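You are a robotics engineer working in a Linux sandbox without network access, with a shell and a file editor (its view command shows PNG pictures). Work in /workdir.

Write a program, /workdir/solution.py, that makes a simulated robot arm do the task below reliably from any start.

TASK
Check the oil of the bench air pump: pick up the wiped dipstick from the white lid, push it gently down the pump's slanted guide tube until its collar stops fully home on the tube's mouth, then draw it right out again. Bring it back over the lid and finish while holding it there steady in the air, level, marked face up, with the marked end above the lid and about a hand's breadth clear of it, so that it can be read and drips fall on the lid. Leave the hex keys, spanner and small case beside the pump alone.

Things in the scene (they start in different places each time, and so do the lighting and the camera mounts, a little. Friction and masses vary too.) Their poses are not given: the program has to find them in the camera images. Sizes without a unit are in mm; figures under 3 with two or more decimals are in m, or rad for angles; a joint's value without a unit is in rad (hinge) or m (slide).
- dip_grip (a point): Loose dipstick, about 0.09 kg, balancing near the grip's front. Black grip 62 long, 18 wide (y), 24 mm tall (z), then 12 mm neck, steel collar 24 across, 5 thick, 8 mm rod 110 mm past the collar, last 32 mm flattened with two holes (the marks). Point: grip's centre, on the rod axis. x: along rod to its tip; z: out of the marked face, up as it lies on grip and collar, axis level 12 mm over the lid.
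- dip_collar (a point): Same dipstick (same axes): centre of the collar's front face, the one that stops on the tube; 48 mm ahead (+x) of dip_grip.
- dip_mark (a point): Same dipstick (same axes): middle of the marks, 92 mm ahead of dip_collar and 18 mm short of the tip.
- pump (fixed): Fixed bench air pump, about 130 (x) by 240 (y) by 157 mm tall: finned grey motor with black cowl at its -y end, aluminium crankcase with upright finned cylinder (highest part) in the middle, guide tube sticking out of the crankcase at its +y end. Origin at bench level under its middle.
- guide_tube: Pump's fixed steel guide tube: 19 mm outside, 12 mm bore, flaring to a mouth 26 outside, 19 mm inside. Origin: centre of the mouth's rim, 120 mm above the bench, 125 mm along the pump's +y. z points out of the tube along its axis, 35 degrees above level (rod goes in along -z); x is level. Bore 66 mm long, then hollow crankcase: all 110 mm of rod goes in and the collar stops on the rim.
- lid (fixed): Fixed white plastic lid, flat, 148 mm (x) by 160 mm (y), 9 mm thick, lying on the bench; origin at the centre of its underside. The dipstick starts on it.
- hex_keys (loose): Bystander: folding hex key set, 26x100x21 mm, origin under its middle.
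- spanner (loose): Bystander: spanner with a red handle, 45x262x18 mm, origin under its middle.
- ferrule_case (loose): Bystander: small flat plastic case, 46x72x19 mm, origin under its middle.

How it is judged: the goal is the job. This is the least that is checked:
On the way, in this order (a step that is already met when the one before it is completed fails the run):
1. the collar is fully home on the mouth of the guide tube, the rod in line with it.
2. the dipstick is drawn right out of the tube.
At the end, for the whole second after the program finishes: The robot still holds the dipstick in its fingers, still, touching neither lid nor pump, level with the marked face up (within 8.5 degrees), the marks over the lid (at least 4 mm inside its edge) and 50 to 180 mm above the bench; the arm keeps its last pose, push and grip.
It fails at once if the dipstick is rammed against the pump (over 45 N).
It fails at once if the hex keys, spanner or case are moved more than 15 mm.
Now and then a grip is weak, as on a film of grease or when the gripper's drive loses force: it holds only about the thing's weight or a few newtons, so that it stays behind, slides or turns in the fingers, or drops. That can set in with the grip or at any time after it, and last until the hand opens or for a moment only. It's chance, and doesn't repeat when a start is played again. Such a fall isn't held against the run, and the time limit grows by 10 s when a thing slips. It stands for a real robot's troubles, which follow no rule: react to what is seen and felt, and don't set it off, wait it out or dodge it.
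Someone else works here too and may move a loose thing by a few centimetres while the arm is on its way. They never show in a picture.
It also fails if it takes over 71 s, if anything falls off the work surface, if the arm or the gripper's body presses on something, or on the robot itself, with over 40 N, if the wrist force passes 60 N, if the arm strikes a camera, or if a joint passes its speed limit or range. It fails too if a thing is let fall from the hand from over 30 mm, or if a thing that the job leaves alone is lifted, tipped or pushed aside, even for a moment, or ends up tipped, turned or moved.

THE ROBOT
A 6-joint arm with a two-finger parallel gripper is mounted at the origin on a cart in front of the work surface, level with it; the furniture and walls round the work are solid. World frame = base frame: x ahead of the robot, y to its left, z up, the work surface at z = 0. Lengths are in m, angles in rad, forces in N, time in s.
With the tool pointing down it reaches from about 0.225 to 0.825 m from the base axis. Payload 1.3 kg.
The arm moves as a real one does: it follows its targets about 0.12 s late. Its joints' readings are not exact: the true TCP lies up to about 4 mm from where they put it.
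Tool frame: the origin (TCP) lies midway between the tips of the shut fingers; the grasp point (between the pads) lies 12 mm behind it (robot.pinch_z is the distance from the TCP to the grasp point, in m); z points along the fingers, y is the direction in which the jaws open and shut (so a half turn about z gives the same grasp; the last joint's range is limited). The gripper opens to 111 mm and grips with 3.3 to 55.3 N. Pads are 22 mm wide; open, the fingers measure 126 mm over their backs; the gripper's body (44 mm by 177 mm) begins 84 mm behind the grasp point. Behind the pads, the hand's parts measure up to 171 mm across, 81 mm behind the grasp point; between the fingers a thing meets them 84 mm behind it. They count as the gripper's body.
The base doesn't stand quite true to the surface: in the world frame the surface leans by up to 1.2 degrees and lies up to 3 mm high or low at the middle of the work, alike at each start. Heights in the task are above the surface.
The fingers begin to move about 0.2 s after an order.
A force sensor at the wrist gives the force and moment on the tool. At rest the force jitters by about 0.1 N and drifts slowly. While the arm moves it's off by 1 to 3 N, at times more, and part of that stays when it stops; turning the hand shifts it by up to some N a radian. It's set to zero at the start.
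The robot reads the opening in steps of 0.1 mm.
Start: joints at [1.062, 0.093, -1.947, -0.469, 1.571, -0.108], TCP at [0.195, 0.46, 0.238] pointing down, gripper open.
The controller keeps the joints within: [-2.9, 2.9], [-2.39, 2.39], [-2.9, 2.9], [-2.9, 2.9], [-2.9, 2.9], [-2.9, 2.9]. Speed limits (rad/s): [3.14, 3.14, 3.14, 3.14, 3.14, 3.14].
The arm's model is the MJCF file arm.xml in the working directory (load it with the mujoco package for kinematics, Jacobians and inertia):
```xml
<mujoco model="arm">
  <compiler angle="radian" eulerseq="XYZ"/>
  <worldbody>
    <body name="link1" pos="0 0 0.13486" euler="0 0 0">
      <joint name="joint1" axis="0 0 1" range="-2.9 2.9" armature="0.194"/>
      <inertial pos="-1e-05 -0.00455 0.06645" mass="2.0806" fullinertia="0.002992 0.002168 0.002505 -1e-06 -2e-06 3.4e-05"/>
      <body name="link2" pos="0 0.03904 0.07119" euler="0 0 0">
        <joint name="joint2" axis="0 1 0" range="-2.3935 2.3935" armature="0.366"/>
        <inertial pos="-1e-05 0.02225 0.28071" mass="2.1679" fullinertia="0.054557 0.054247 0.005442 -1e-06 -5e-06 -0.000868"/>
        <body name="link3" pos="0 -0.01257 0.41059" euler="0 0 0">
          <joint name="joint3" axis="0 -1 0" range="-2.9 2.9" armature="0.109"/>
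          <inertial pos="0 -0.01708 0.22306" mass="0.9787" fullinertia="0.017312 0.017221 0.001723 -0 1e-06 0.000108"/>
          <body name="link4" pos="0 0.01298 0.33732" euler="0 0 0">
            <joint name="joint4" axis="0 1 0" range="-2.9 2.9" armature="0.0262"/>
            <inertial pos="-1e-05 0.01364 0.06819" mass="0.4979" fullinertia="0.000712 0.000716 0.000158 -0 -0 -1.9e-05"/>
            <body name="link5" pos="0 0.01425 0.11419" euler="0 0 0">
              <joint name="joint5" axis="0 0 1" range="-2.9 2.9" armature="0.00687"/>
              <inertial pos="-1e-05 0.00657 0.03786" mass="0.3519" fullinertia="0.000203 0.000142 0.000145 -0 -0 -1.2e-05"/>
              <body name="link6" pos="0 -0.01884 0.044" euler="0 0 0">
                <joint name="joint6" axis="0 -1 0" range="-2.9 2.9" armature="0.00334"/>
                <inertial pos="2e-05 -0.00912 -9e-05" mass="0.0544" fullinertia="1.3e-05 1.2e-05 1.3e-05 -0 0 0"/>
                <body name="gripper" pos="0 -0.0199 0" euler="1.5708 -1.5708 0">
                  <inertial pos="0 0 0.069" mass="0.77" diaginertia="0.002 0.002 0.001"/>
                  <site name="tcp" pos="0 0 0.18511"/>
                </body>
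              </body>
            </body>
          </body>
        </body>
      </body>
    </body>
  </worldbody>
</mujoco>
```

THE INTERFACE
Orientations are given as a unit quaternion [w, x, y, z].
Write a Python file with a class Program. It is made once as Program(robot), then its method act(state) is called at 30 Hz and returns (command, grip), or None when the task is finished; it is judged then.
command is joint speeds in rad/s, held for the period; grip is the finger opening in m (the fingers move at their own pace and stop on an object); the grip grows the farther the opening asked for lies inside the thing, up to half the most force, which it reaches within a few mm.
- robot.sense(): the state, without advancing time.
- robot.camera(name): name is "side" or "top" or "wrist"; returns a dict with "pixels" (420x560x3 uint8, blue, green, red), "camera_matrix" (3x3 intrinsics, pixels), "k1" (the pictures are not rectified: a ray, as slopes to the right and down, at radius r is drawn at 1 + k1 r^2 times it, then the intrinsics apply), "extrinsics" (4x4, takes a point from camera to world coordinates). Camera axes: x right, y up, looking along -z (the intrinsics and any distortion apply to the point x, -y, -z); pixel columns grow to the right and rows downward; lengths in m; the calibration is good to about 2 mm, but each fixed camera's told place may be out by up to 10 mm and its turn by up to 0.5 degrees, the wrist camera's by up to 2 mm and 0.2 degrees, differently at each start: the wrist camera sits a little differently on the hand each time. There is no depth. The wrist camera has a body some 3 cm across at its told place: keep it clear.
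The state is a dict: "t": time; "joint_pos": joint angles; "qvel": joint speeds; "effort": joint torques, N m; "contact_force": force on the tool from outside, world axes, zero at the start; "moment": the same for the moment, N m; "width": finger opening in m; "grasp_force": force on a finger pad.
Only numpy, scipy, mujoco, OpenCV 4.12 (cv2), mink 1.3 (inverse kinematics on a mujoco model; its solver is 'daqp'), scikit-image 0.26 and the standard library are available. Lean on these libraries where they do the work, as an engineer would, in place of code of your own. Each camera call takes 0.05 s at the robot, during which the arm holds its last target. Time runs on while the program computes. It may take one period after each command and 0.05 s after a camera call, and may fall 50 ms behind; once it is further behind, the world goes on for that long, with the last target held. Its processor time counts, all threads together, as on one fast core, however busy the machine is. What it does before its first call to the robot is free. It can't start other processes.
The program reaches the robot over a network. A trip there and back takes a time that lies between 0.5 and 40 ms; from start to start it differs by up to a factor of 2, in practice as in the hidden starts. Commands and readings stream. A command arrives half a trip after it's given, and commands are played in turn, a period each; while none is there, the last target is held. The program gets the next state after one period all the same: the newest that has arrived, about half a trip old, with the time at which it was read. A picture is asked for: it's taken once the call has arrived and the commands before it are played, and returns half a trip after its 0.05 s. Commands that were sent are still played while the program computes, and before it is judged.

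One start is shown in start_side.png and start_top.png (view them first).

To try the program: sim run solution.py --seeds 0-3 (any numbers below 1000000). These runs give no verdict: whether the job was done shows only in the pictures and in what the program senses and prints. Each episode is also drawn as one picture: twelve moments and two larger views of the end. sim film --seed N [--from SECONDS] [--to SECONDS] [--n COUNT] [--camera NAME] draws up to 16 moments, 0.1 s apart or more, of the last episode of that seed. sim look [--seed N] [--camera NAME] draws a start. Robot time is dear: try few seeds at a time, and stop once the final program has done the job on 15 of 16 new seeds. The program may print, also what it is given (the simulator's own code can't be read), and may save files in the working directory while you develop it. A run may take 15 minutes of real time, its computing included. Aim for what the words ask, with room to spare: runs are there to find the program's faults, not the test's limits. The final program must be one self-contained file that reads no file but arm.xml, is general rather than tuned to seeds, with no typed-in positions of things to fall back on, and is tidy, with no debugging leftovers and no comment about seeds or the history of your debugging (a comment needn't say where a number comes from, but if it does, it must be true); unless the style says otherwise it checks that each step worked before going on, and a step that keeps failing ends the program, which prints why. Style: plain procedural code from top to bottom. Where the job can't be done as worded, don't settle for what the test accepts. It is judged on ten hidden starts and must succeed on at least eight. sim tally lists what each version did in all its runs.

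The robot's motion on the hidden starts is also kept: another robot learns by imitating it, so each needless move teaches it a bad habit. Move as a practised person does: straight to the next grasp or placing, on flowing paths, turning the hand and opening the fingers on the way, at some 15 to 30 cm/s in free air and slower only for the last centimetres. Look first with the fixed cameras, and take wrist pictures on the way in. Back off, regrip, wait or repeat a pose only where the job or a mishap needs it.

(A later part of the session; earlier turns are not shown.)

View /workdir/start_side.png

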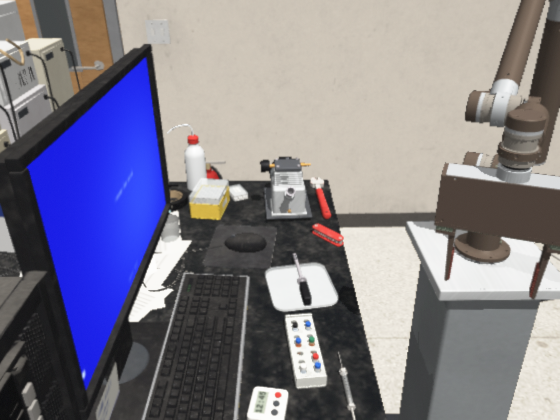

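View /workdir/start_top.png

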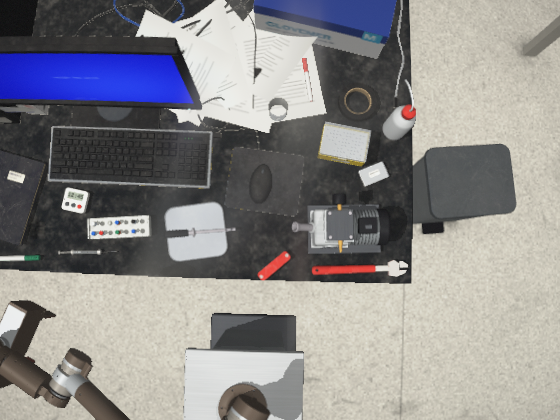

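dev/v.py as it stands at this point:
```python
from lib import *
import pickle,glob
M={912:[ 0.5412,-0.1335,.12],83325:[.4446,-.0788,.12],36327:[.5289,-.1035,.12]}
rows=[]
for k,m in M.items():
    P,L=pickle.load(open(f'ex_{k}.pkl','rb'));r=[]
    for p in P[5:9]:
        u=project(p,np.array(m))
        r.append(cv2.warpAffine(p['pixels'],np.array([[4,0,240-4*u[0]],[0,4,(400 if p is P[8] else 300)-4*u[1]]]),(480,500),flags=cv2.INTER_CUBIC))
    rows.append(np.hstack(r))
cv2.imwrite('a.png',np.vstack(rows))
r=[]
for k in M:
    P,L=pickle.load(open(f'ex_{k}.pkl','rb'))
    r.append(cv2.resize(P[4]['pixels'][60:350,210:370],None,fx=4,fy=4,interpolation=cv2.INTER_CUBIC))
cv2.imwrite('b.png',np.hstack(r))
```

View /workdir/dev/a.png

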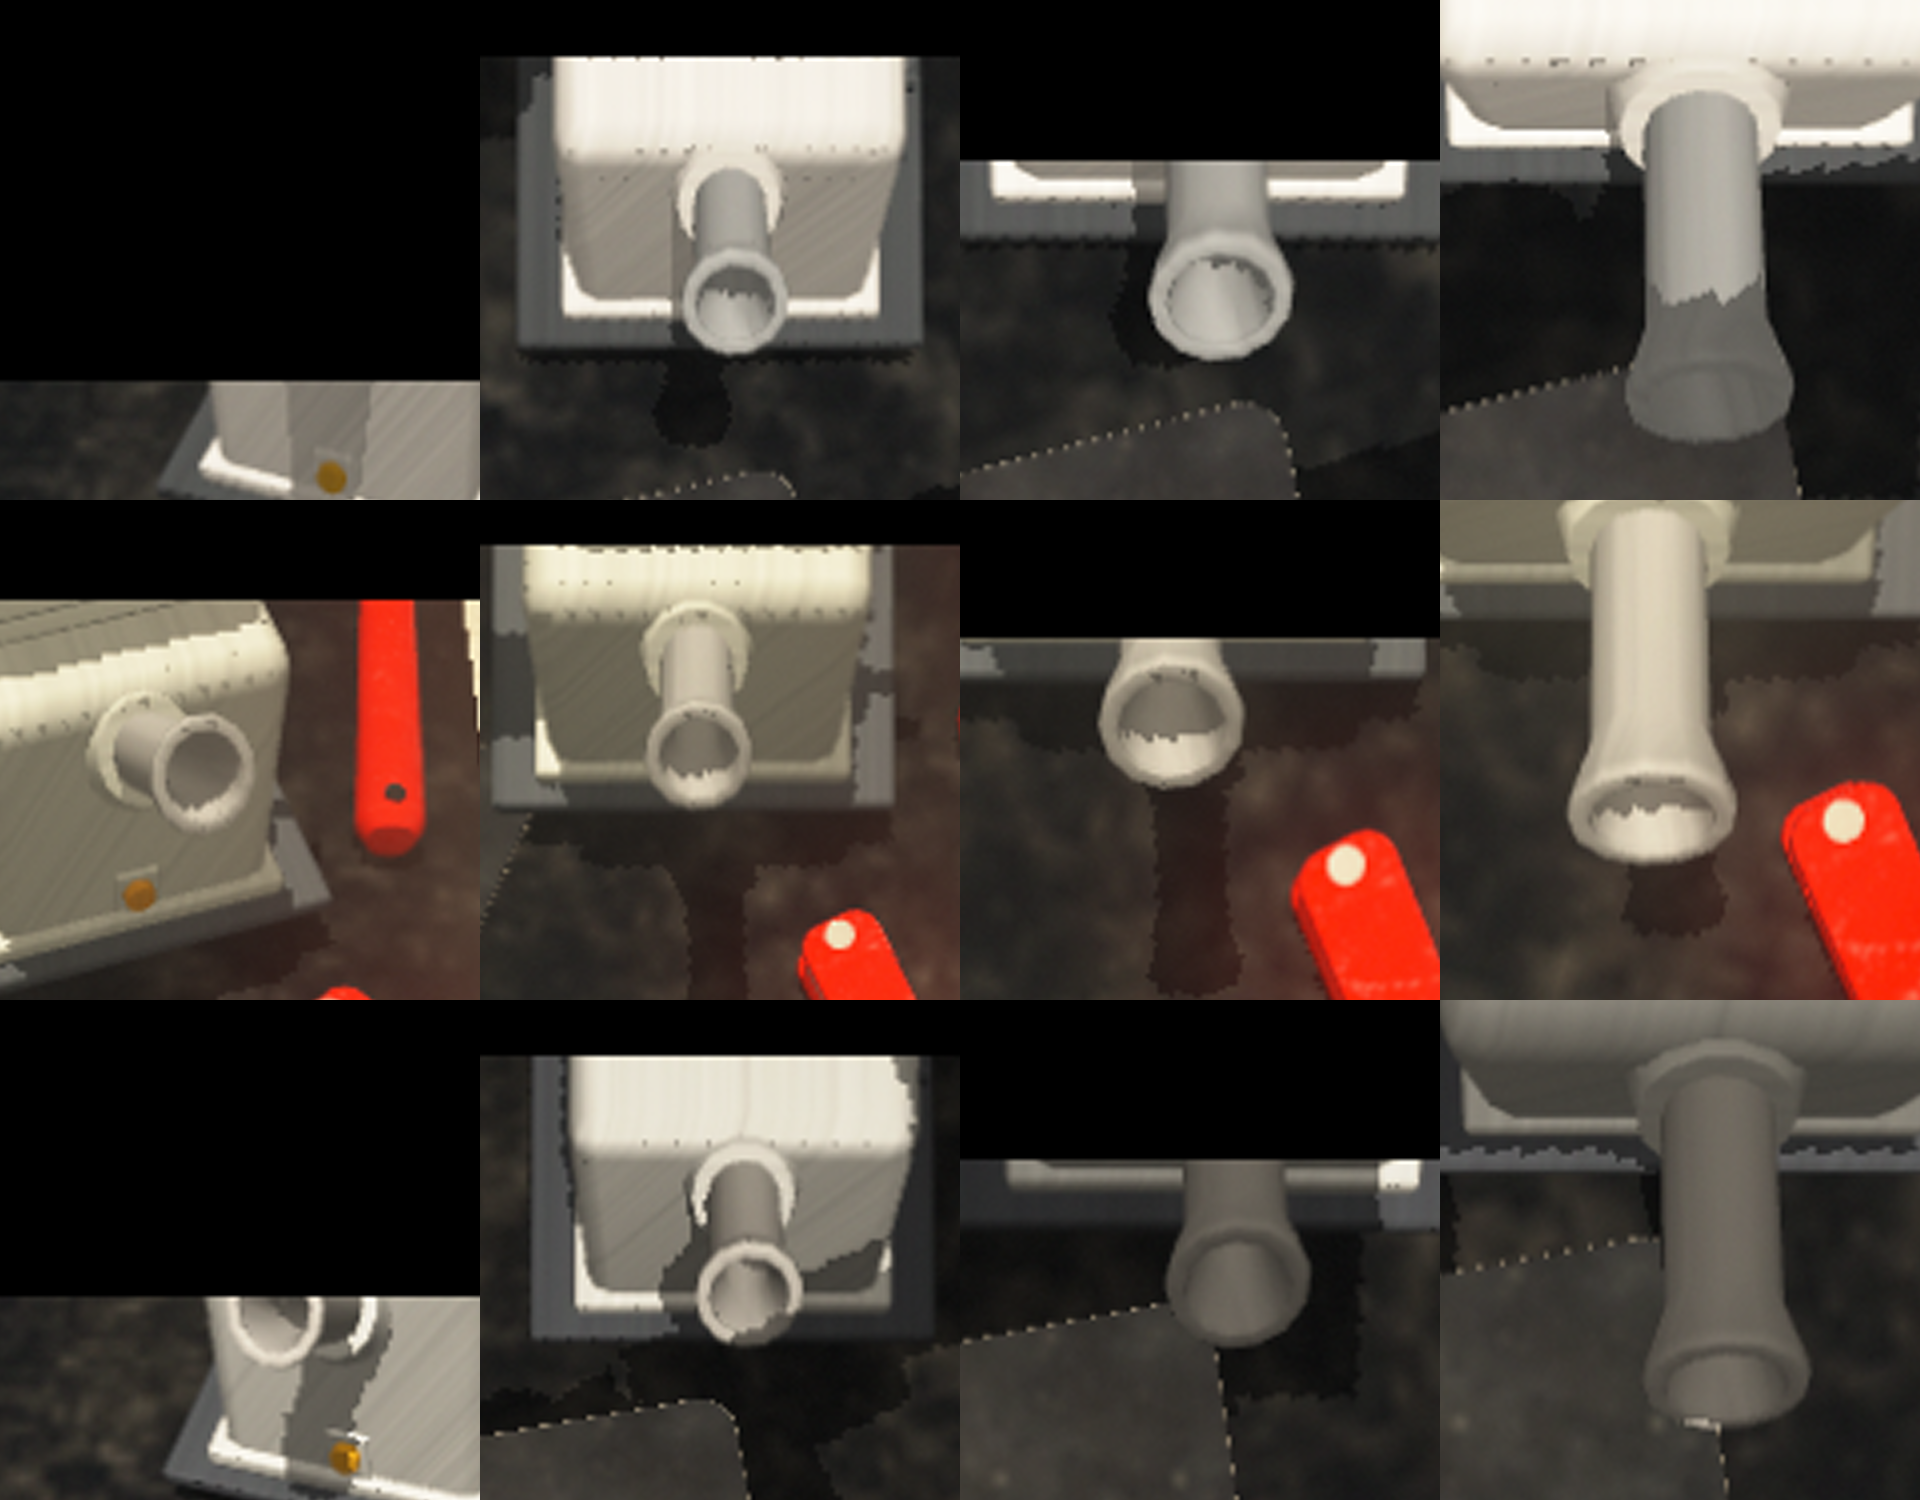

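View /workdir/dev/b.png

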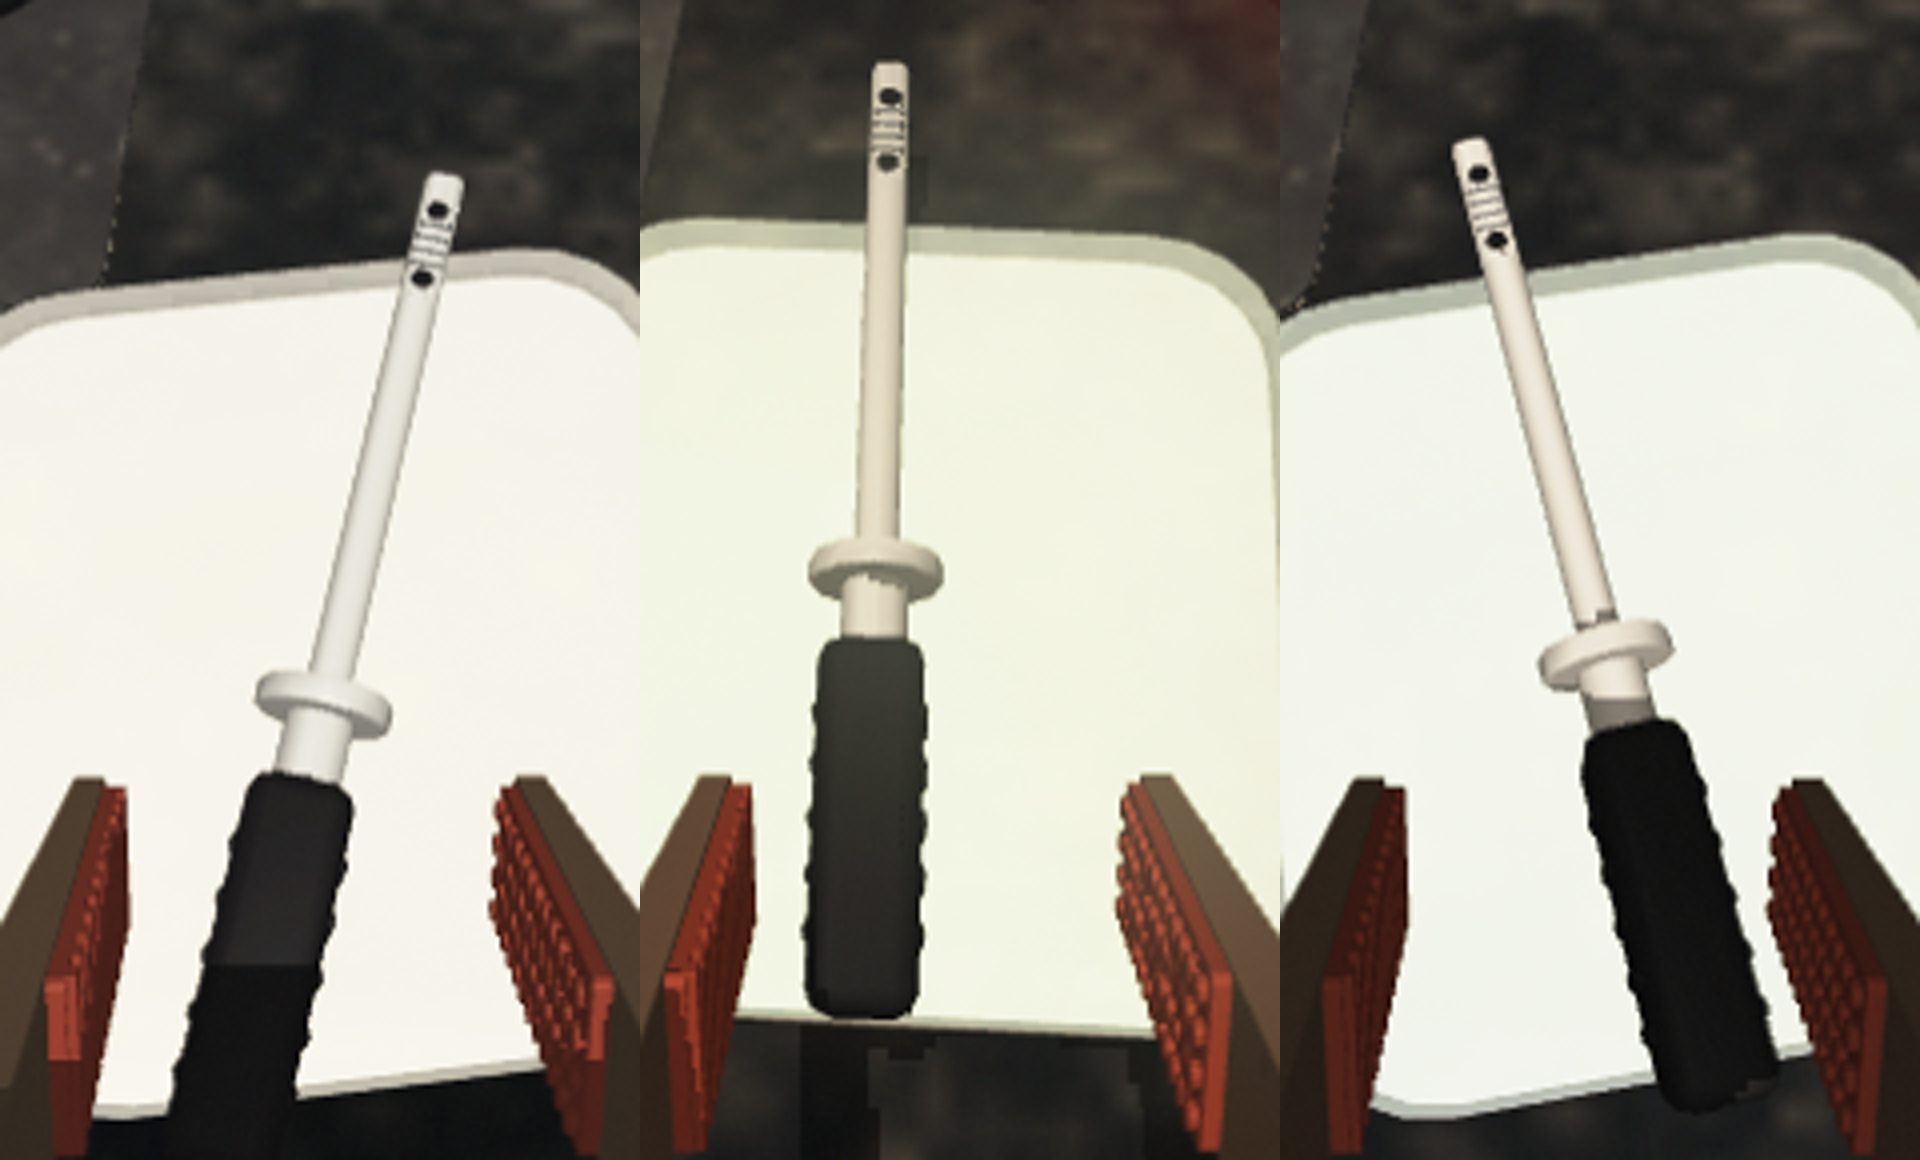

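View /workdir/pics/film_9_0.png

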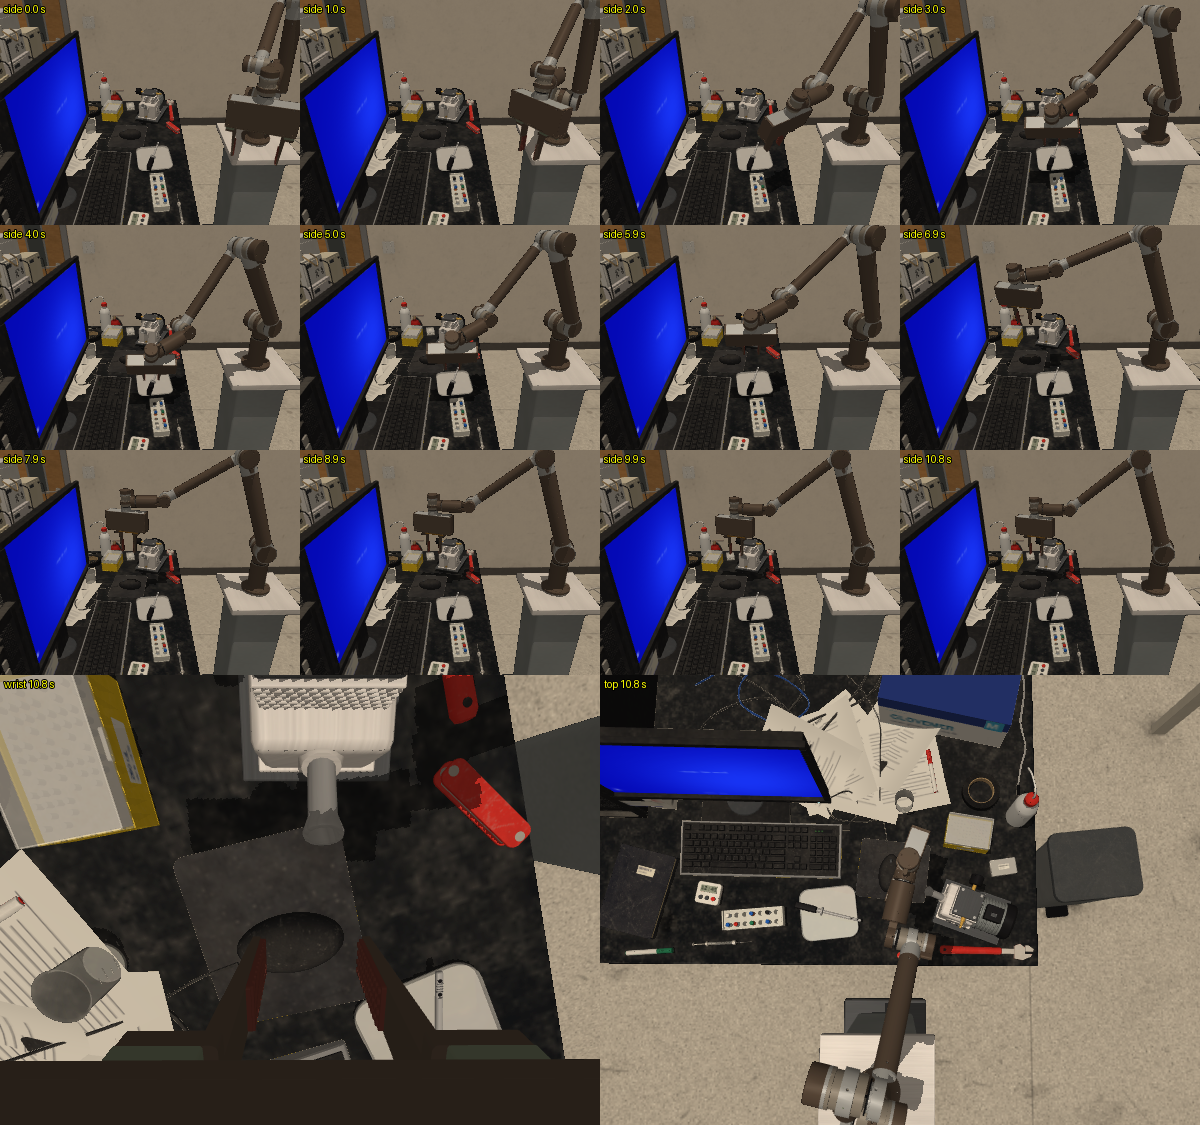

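```bash
cd /workdir/dev; cat > p1.py <<'E'
"""Check the pump's oil: pick up the dipstick, dip it in the guide tube, hold it over the lid.

A pose is [x, y, z, yaw, pitch, roll]; a positive pitch points its x axis downward.
  dipstick: origin at the grip's centre, x to the tip, z out of the marked face.
  tube:     origin at the mouth's centre, x down the bore.
  hand:     origin at the grasp point, axes those of a well-held dipstick.
The fingers lean back over the grip, so the wrist camera sees the rod's tip and the mouth together.
Every function that moves the arm is a generator which yields one command per period.
"""
from types import SimpleNamespace

import cv2
import mink
import mujoco
import numpy as np
from scipy.interpolate import CubicHermiteSpline
from scipy.spatial.transform import Rotation

# Robot
DT = 1 / 30
START_JOINTS = np.array([1.062, 0.093, -1.947, -0.469, 1.571, -0.108])
LEAN = np.radians(35)
TOOL_AXES = np.array([[np.cos(LEAN), 0, np.sin(LEAN)], [0, -1, 0], [np.sin(LEAN), 0, -np.cos(LEAN)]])
OPEN, SHUT = 0.05, 0.0
UP = np.array([0.0, 0.0, 1.0])

# Things
COLLAR_X, MARK_X, TIP_X = 0.048, 0.140, 0.158
AXIS_HEIGHT = 0.012
LID_SIZE, LID_TOP = (0.148, 0.160), 0.009
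MOUTH_HEIGHT, TUBE_SLOPE = 0.120, np.radians(35)
BRASS_HEIGHT, BRASS_SPAN = 0.147, 0.094     # the two brass fittings on the pump's cylinder head
BRASS_TO_MOUTH = (0.002, 0.106)             # from midway between them, along the pump's x and y


# ---------------------------------------------------------------- geometry

def rotation(pose):
    return Rotation.from_euler("ZYX", pose[..., 3:]).as_matrix()


def matrix(pose):
    frame = np.eye(4)
    frame[:3, :3], frame[:3, 3] = rotation(pose), pose[:3]
    return frame


def pose_of(frame):
    return np.r_[frame[:3, 3], Rotation.from_matrix(frame[:3, :3]).as_euler("ZYX")]


def place(pose, points):
    """Points of a thing, given its pose (or each of many poses)."""
    return points @ np.swapaxes(rotation(pose), -1, -2) + pose[..., None, :3]


def shifted(pose, offset):
    return np.r_[pose[:3] + offset, pose[3:]]


def ahead(pose, distance):
    return shifted(pose, distance * rotation(pose)[:, 0])


def grid(*axes):
    return np.stack(np.meshgrid(*axes, indexing="ij"), -1).reshape(-1, len(axes))


def spread(millimetres, degrees):
    """Covariance of a pose, from standard deviations of its place and of its angles."""
    return np.diag(np.r_[np.multiply(millimetres, 1e-3), np.radians(degrees)] ** 2)


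# ---------------------------------------------------------------- pictures

def take_picture(arm, name):
    view = dict(arm.robot.camera(name))
    view["grey"] = cv2.cvtColor(view["pixels"], cv2.COLOR_BGR2GRAY).astype(np.float32)
    return view


def project(view, points):
    frame, intrinsics = view["extrinsics"], view["camera_matrix"]
    local = (points - frame[:3, 3]) @ frame[:3, :3] * [1, -1, -1]
    slopes = local[..., :2] / np.maximum(local[..., 2:], 1e-3)
    radius2 = np.minimum(slopes[..., :1] ** 2 + slopes[..., 1:] ** 2, 1.5)
    return slopes * (1 + view["k1"] * radius2) * np.diag(intrinsics)[:2] + intrinsics[:2, 2]


def unproject(view, pixels, height):
    """Where the rays of the pixels meet a level plane."""
    slopes = cv2.undistortPoints(np.array(pixels, float).reshape(-1, 1, 2), view["camera_matrix"],
                                 np.array([view["k1"], 0, 0, 0])).reshape(-1, 2)
    rays = np.c_[slopes * [1, -1], -np.ones(len(slopes))] @ view["extrinsics"][:3, :3].T
    eye = view["extrinsics"][:3, 3]
    return eye + rays * (height - eye[2]) / rays[:, 2:]


def sample(image, pixels):
    """Image values at a 2-D array of pixels; NaN outside the picture."""
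    return cv2.remap(image, pixels.astype(np.float32), None, cv2.INTER_LINEAR, borderValue=np.nan)


# ---------------------------------------------------------------- finding things roughly

def find_lid(view):
    """Centre of the bright, lid-sized patch, or None."""
    for level in (130, 100, 160, 190):
        mask = cv2.morphologyEx(np.uint8(view["grey"] > level), cv2.MORPH_CLOSE, np.ones((3, 3)))
        mask = cv2.morphologyEx(mask, cv2.MORPH_OPEN, np.ones((7, 7)))
        for contour in cv2.findContours(mask, cv2.RETR_LIST, cv2.CHAIN_APPROX_SIMPLE)[0]:
            edge = np.float32(unproject(view, contour, LID_TOP)[:, :2])
            centre, size, _ = cv2.minAreaRect(edge)
            if np.allclose(sorted(size), LID_SIZE, atol=0.014) and cv2.contourArea(edge) > 0.75 * np.prod(size):
                return np.r_[centre, LID_TOP]
    return None


def find_tube(view):
    """Tube pose from the pump's brass fittings and the bright tube ahead of them, or None."""
    hsv = cv2.cvtColor(view["pixels"], cv2.COLOR_BGR2HSV)
    _, _, stats, centres = cv2.connectedComponentsWithStats(cv2.inRange(hsv, (10, 100, 90), (30, 255, 255)))
    spots = [unproject(view, centre, BRASS_HEIGHT)[0]
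             for centre, area in zip(centres, stats[:, cv2.CC_STAT_AREA]) if 8 <= area <= 90]
    across_tube = grid(np.linspace(0.005, 0.03, 6), [-0.024, 0, 0.024], [0.0])
    head_cover = grid(np.linspace(-0.015, 0.015, 4), np.linspace(-0.015, 0.015, 4), [0.01])
    best, best_score = None, 10.0
    for first in spots:
        for second in spots:
            span = np.linalg.norm(second - first)
            if abs(span - BRASS_SPAN) > 0.01:
                continue
            middle, pump_x = (first + second) / 2, (second - first) / span
            pump_y = np.cross(UP, pump_x)
            mouth = middle + BRASS_TO_MOUTH[0] * pump_x + BRASS_TO_MOUTH[1] * pump_y
            tube = np.r_[mouth[:2], MOUTH_HEIGHT, np.arctan2(-pump_y[1], -pump_y[0]), TUBE_SLOPE, 0]
            left, steel, right = sample(view["grey"], project(view, place(tube, across_tube)).reshape(6, 3, 2)).mean(0)
            cover = sample(view["grey"], project(view, middle + head_cover)[None])
            score = steel - max(left, right, 0.7 * cover.mean()) - 3 * cover.std()
            if score > best_score:
                best, best_score = tube, score
    return best


def find_dipstick(view, near, radius):
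    """Pose of the dipstick lying within radius of a point: a black bar, then a bright collar and rod."""
    cell = 0.003
    half = int((radius + TIP_X) / cell) + 8
    steps = np.arange(-half, half + 1) * cell
    plane = grid(steps, steps, [0.0])[:, [1, 0, 2]] + near
    plan = np.log(sample(cv2.GaussianBlur(view["grey"], (0, 0), 0.6),
                         project(view, plane).reshape(len(steps), -1, 2)) + 20)
    plan = np.nan_to_num(plan, nan=np.log(60))
    reach = int(radius / cell)
    size = 2 * reach + 1
    best, best_score = None, 0.4
    for yaw in np.radians(np.arange(-180, 180, 3)):
        axes = np.array([[np.cos(yaw), -np.sin(yaw)], [np.sin(yaw), np.cos(yaw)]])
        turned = cv2.warpAffine(plan, np.c_[axes, half - axes @ [reach + 10, reach + 6]], (size + 68, size + 12),
                                flags=cv2.INTER_LINEAR | cv2.WARP_INVERSE_MAP, borderMode=cv2.BORDER_REPLICATE)
        # cells[j, i] is the picture 3 (i - 10) mm ahead and 3 (j - 6) mm left of every candidate place.
        cells = np.lib.stride_tricks.sliding_window_view(turned, (size, size))
        grip, rod = cells[:, 1:20:3], cells[:, 30:63:4]
        black = grip[4:9:2].max((0, 1))
        steel = np.minimum(rod[6, :6].min(0), cells[4:9:2, 25].min(0))
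        grip_contrast = np.clip(np.minimum(grip[0], grip[12]) - grip[6], 0, 0.6).mean(0)
        rod_contrast = np.clip(rod[6] - np.maximum(rod[3], rod[9]), 0, 0.6).mean(0)
        rod_shade = np.clip(np.minimum(rod[3], rod[9]) - rod[5:8].mean(0), 0, 0.1).mean(0)
        score = np.clip((steel - black) / 0.4, 0, 1) * (grip_contrast + rod_contrast + rod_shade)
        row, column = np.unravel_index(score.argmax(), score.shape)
        if score[row, column] > best_score:
            best_score = score[row, column]
            best = np.r_[near[:2] + axes @ [column - reach, row - reach] * cell, near[2], yaw, 0, 0]
    return best


# ---------------------------------------------------------------- fitting outlines to wrist pictures
# An outline has one row per edge point: its place and the edge's direction, in the thing's frame.

def line(start, end, count):
    direction = np.subtract(end, start)
    return np.c_[np.linspace(start, end, count), np.tile(direction / np.linalg.norm(direction), (count, 1))]


def arc(x, radius, angles):
    """Points of a circle round the x axis, at angles from z toward y."""
    sin, cos = np.sin(angles), np.cos(angles)
    return np.c_[np.full_like(sin, x), radius * sin, radius * cos, np.zeros_like(sin), cos, -sin]


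def flank(eye, side, x0, x1, radius, count, centre=(0, 0)):
    """One side (+1 or -1) of the silhouette of a cylinder that lies along x."""
    to_eye = eye[1:] - centre
    angle = np.arctan2(*to_eye) + side * np.arccos(min(radius / np.linalg.norm(to_eye), 1))
    y, z = centre + radius * np.array([np.sin(angle), np.cos(angle)])
    return line([x0, y, z], [x1, y, z], count)


def tube_outline(eye):
    return np.vstack([arc(0.001, 0.013, np.linspace(0, 2 * np.pi, 40, endpoint=False)),
                      arc(0.0, 0.0095, np.linspace(0, 2 * np.pi, 20, endpoint=False)),
                      flank(eye, 1, 0.022, 0.046, 0.0095, 8), flank(eye, -1, 0.022, 0.046, 0.0095, 8)])


def handle_outline(eye):
    """The grip and the collar: what stays in sight when the rod is in the tube."""
    facing = np.arctan2(eye[1], eye[2])
    parts = [arc(COLLAR_X, 0.012, facing + np.linspace(-1.5, 1.5, 12)),
             arc(COLLAR_X - 0.005, 0.012, facing + np.linspace(-2.0, 2.0, 14)),
             line([0.0305, -0.004, 0.011], [0.0305, 0.004, 0.011], 5)]
    for side in (1, -1):
        corner = (side * 0.005, -0.008 if side * eye[1] > 0.009 else 0.008)
        parts.append(flank(eye, side, -0.026, 0.027, 0.004, 10, corner))
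    return np.vstack(parts)


def dipstick_outline(eye):
    parts = [handle_outline(eye), line([TIP_X, -0.002, 0.001], [TIP_X, 0.002, 0.001], 8)]
    for side in (1, -1):
        parts.append(flank(eye, side, 0.060, 0.122, 0.004, 10))
        parts.append(line([0.128, side * 0.004, 0], [0.155, side * 0.004, 0], 6))
    return np.vstack(parts)


def draw(view, outline, pose):
    """The outline's points in the thing's frame, their pixels and their unit normals in the picture."""
    edges = outline((view["extrinsics"][:3, 3] - pose[:3]) @ rotation(pose))
    pixels = project(view, place(pose, edges[:, :3]))
    along = project(view, place(pose, edges[:, :3] + 1e-4 * edges[:, 3:])) - pixels
    return edges[:, :3], pixels, along[:, ::-1] * [1, -1] / np.linalg.norm(along, axis=1, keepdims=True)


def edge_strength(view, pixels, normals):
    """How much more the picture changes across the outline than along it."""
    def change(direction):
        return np.abs(sample(view["grey"], pixels + direction) - sample(view["grey"], pixels - direction))
    return np.fmax(change(normals) - change(normals[:, ::-1] * [1, -1]), 0)


def best_match(view, outline, pose, offsets):
    """Of the poses at these offsets, the one whose outline lies best on the picture's edges."""
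    points, _, normals = draw(view, outline, pose)
    strength = edge_strength(view, project(view, place(pose + offsets, points)), normals)
    return pose + offsets[(strength / (strength + 15)).sum(1).argmax()]


def fit_outline(view, outline, start, prior, covariance):
    """Refine a pose on the picture's edges. Returns it, its covariance and the share of edges found."""
    pose, stiffness = start.copy(), np.linalg.inv(covariance)
    for reach in (4, 3, 2, 1.5, 1.5):
        points, pixels, normals = draw(view, outline, pose)
        steps = np.arange(-reach, reach + 0.1, 0.25)[:, None]
        strength = edge_strength(view, pixels + steps[..., None] * normals, normals)
        peak = steps[(strength * np.exp(-0.5 * (steps / reach) ** 2)).argmax(0), 0]
        crest = strength ** 3 * (np.abs(steps - peak) <= 1) + 1e-9
        miss = (crest * steps).sum(0) / crest.sum(0)
        seen = strength.max(0) > 6
        nudged = project(view, place(pose + 1e-5 * np.eye(6), points))
        jacobian = ((nudged - pixels) * normals).sum(-1) / 1e-5
        change = np.zeros(6)
        for _ in range(3):
            weight = 2 * seen / (1 + ((miss - change @ jacobian) / (0.35 * reach)) ** 2)
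            information = stiffness + jacobian * weight @ jacobian.T
            change = np.linalg.solve(information, jacobian @ (weight * miss) + stiffness @ (prior - pose))
        pose += change
    return pose, np.linalg.inv(information), np.mean(seen & (np.abs(miss - change @ jacobian) < 0.8))


def level_offsets(reach, step):
    steps = np.arange(-reach, reach + step / 2, step)
    return grid(steps, steps, [0], [0], [0], [0])
E
cat > ut.py <<'E'
import pickle,time,glob,cv2,numpy as np
np.set_printoptions(precision=2,suppress=True,linewidth=170)
def G(v): v['grey']=cv2.cvtColor(v['pixels'],cv2.COLOR_BGR2GRAY).astype('f4');return v
def F(p): return None if p is None else np.r_[p[:3]*1e3,np.degrees(p[3:])]
def ov(S,v,o,p,z=4,size=(480,480)):
    _,u,n=S.draw(v,o,p);c=(u.min(0)+u.max(0))/2;t=np.array(size)/2-z*c
    im=cv2.warpAffine(v['pixels'],np.c_[np.eye(2)*z,t],size,flags=cv2.INTER_CUBIC)
    for a in u*z+t: cv2.circle(im,tuple(np.int32(np.round(a)).tolist()),1,(0,255,0),-1)
    return im
E
cat > v.py <<'E'
from ut import *;import p1 as S;from p1 import *
cv2.setNumThreads(1)
for i in range(6):
    v=G(pickle.load(open(f's{i}.pkl','rb'))['top']);t=time.time()
    l=find_lid(v);print(l*1e3,F(find_tube(v)),F(find_dipstick(v,l+.012*UP,.1)),time.time()-t)
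A=[];B=[]
for k in (912,83325,36327):
    P,L=pickle.load(open(f'ex_{k}.pkl','rb'));P=[G(p) for p in P];v=P[0]
    d=find_dipstick(v,find_lid(v)+.012*UP,.1);C=spread([15,15,5],[4,1,1]);print(k)
    for p in P[2:8]:
        t=time.time();s=find_dipstick(p,d[:3],.05);t1=time.time()
        if s is None: print('none');continue
        d,C,q=fit_outline(p,dipstick_outline,s,d,C+spread([1,1,1],[.3,.3,.3]));print('d',F(s),F(d),q,F(np.sqrt(np.diag(C))),round(t1-t,3),round(time.time()-t1,3))
        if p is P[4]:A.append(ov(S,p,dipstick_outline,d,4,(480,1100)))
    T=find_tube(v);C=spread([12,12,4],[1,.7,.7]);r=[]
    for p in P[6:9]:
        t=time.time();s=best_match(p,tube_outline,T,level_offsets(.027,.0015));t1=time.time()
        print('   alone',F(fit_outline(p,tube_outline,s,T,spread([30,30,30],[5,.7,.7]))[0]))
        T,C,q=fit_outline(p,tube_outline,s,T,C+spread([1,1,1],[.2,.2,.2]));print('T',F(T),q,F(np.sqrt(np.diag(C))),round(t1-t,3))
        r.append(ov(S,p,tube_outline,T,6))
    B.append(np.hstack(r))
cv2.imwrite('a.png',np.hstack(A));cv2.imwrite('b.png',np.vstack(B))
E
python v.py
```

View /workdir/dev/a.png

View /workdir/dev/b.png

```text
[492.62 140.55   9.  ] [ 540.38 -133.22  120.   -109.76   35.      0.  ] [ 508.93  201.4    21.   -105.      0.      0.  ] 0.1057882308959961
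[464.07 100.65   9.  ] [443.3  -79.19 120.   -72.2   35.     0.  ] [470.07 148.65  21.   -90.     0.     0.  ] 0.09137606620788574
[476.6  139.97   9.  ] [ 527.96 -103.25  120.   -106.12   35.      0.  ] [470.54 197.36  21.   -75.     0.     0.  ] 0.10057473182678223
[463.89  81.     9.  ] [ 461.11 -136.87  120.    -87.05   35.      0.  ] [483.72 129.5   21.   -99.     0.     0.  ] 0.10134291648864746
[470.27 114.09   9.  ] [ 502.76  -82.75  120.   -101.69   35.      0.  ] [460.41 176.31  21.   -81.     0.     0.  ] 0.09341740608215332
[462.65  83.05   9.  ] [519.96 -94.99 120.   -99.25  35.     0.  ] [ 477.31  145.48   21.   -114.      0.      0.  ] 0.09569931030273438
912
d [501.68 225.05  21.    93.     0.     0.  ] [499.17 224.43  23.46  91.19   2.8   -0.01] 0.3626373626373626 [0.67 0.18 2.61 0.28 0.8  1.02] 0.045 0.018
d [ 500.67  202.64   23.46 -102.      0.      0.  ] [499.74 223.46  23.29  91.16   2.71   0.04] 0.21978021978021978 [0.32 0.23 2.36 0.29 0.72 1.04] 0.043 0.007
d [ 502.22  197.95   23.29 -105.      0.      0.  ] [499.73 223.39  23.4   91.12   2.74   0.06] 0.054945054945054944 [0.37 0.48 2.29 0.4  0.75 1.08] 0.043 0.007
d [ 500.61  198.67   23.4  -102.      0.      0.  ] [500.55 222.4   23.4   91.09   2.88   0.09] 0.02197802197802198 [0.51 0.63 2.46 0.48 0.79 1.12] 0.044 0.007
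none
none
   alone [ 537.62 -132.91  116.31 -108.26   35.25    0.  ]
T [ 538.06 -132.1   118.08 -108.82   35.14    0.  ] 0.7894736842105263 [0.47 1.1  2.29 0.49 0.67 0.73] 0.022
   alone [ 538.16 -131.53  121.91 -108.21   35.76    0.  ]
T [ 537.87 -132.08  119.46 -108.77   35.92   -0.  ] 0.7105263157894737 [0.22 0.37 1.59 0.44 0.59 0.75] 0.022
   alone [ 537.36 -130.82  117.19 -108.5    35.61   -0.  ]
T [ 537.36 -131.25  119.33 -108.69   35.93    0.  ] 0.5131578947368421 [0.14 0.18 1.23 0.33 0.53 0.78] 0.022
83325
d [479.07 136.65  21.   -90.     0.     0.  ] [479.63 139.77  19.33 -91.    -0.41   0.38] 0.9340659340659341 [0.66 1.43 3.06 0.16 0.54 0.9 ] 0.049 0.008
d [479.63 136.77  19.33 -90.     0.     0.  ] [480.19 138.45  18.57 -91.01  -0.47  -0.02] 0.9010989010989011 [0.2  1.   2.49 0.11 0.48 0.81] 0.054 0.007
d [480.19 135.45  18.57 -90.     0.     0.  ] [480.09 137.47  17.85 -91.04  -0.68  -0.1 ] 0.8461538461538461 [0.14 0.72 1.93 0.08 0.44 0.73] 0.05 0.007
d [480.09 134.47  17.85 -90.     0.     0.  ] [480.17 138.11  17.55 -91.05  -0.57  -0.03] 0.8791208791208791 [0.17 0.46 1.97 0.11 0.46 0.71] 0.054 0.008
d [483.32 140.94  17.55 -93.     0.     0.  ] [480.67 138.91  17.98 -90.94  -0.35   0.17] 0.8901098901098901 [0.36 0.18 1.64 0.15 0.5  0.7 ] 0.049 0.007
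d [480.67 138.91  17.98 -90.     0.     0.  ] [481.28 138.94  18.27 -90.97  -0.36   0.26] 0.8131868131868132 [0.24 0.23 1.17 0.14 0.56 0.69] 0.055 0.007
   alone [455.52 -95.72 102.63 -70.66  35.12   0.  ]
T [453.4  -89.05 116.62 -73.03  35.13   0.  ] 0.6578947368421053 [0.44 1.24 2.37 0.52 0.69 0.73] 0.022
   alone [453.22 -88.24 120.61 -72.53  35.38   0.  ]
T [453.46 -88.93 117.73 -73.    35.4    0.  ] 0.5394736842105263 [0.19 0.46 1.66 0.53 0.64 0.75] 0.025
   alone [451.99 -87.59 109.78 -71.12  34.46   0.  ]
T [452.72 -88.4  117.45 -72.39  35.38   0.  ] 0.5789473684210527 [0.12 0.12 1.26 0.34 0.55 0.78] 0.019
36327
d [464.68 196.11  21.   -78.     0.     0.  ] [463.39 193.74  21.31 -76.55  -0.25   0.04] 0.8571428571428571 [0.53 1.26 3.17 0.12 0.58 0.86] 0.04 0.007
d [466.33 194.36  21.31 -78.     0.     0.  ] [464.7  193.35  18.66 -76.43  -0.44  -0.14] 0.8901098901098901 [0.15 0.79 2.21 0.11 0.46 0.72] 0.033 0.006
d [467.01 196.9   18.66 -78.     0.     0.  ] [463.66 196.88  17.68 -76.5    0.25   0.12] 0.7252747252747253 [0.14 0.61 1.88 0.09 0.44 0.67] 0.03 0.005
d [465.21 191.09  17.68 -75.     0.     0.  ] [464.77 193.07  17.18 -76.45  -0.42   0.49] 0.8461538461538461 [0.17 0.39 1.93 0.11 0.48 0.67] 0.03 0.005
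d [460.32 198.09  17.18 -75.     0.     0.  ] [465.35 193.02  16.79 -76.33  -0.45   0.53] 0.8131868131868132 [0.31 0.25 1.24 0.15 0.5  0.66] 0.03 0.005
d [467.03 199.51  16.79 -78.     0.     0.  ] [465.61 193.02  17.19 -76.37  -0.47   0.62] 0.7912087912087912 [0.26 0.48 0.91 0.14 0.51 0.67] 0.043 0.007
   alone [ 520.71 -106.43  111.5  -105.72   35.17    0.  ]
T [ 521.4  -104.67  115.08 -105.82   35.      0.  ] 0.7894736842105263 [0.43 1.11 2.28 0.5  0.68 0.73] 0.021
   alone [ 520.57 -104.81  110.49 -103.6    35.      0.  ]
T [ 521.35 -104.03  115.26 -105.67   34.98    0.  ] 0.5657894736842105 [0.24 0.4  1.73 0.46 0.62 0.75] 0.02
   alone [ 521.52 -101.64  110.94 -105.38   34.77    0.  ]
T [ 521.81 -102.16  115.24 -105.57   34.38    0.  ] 0.618421052631579 [0.15 0.16 1.31 0.32 0.49 0.78] 0.014
```

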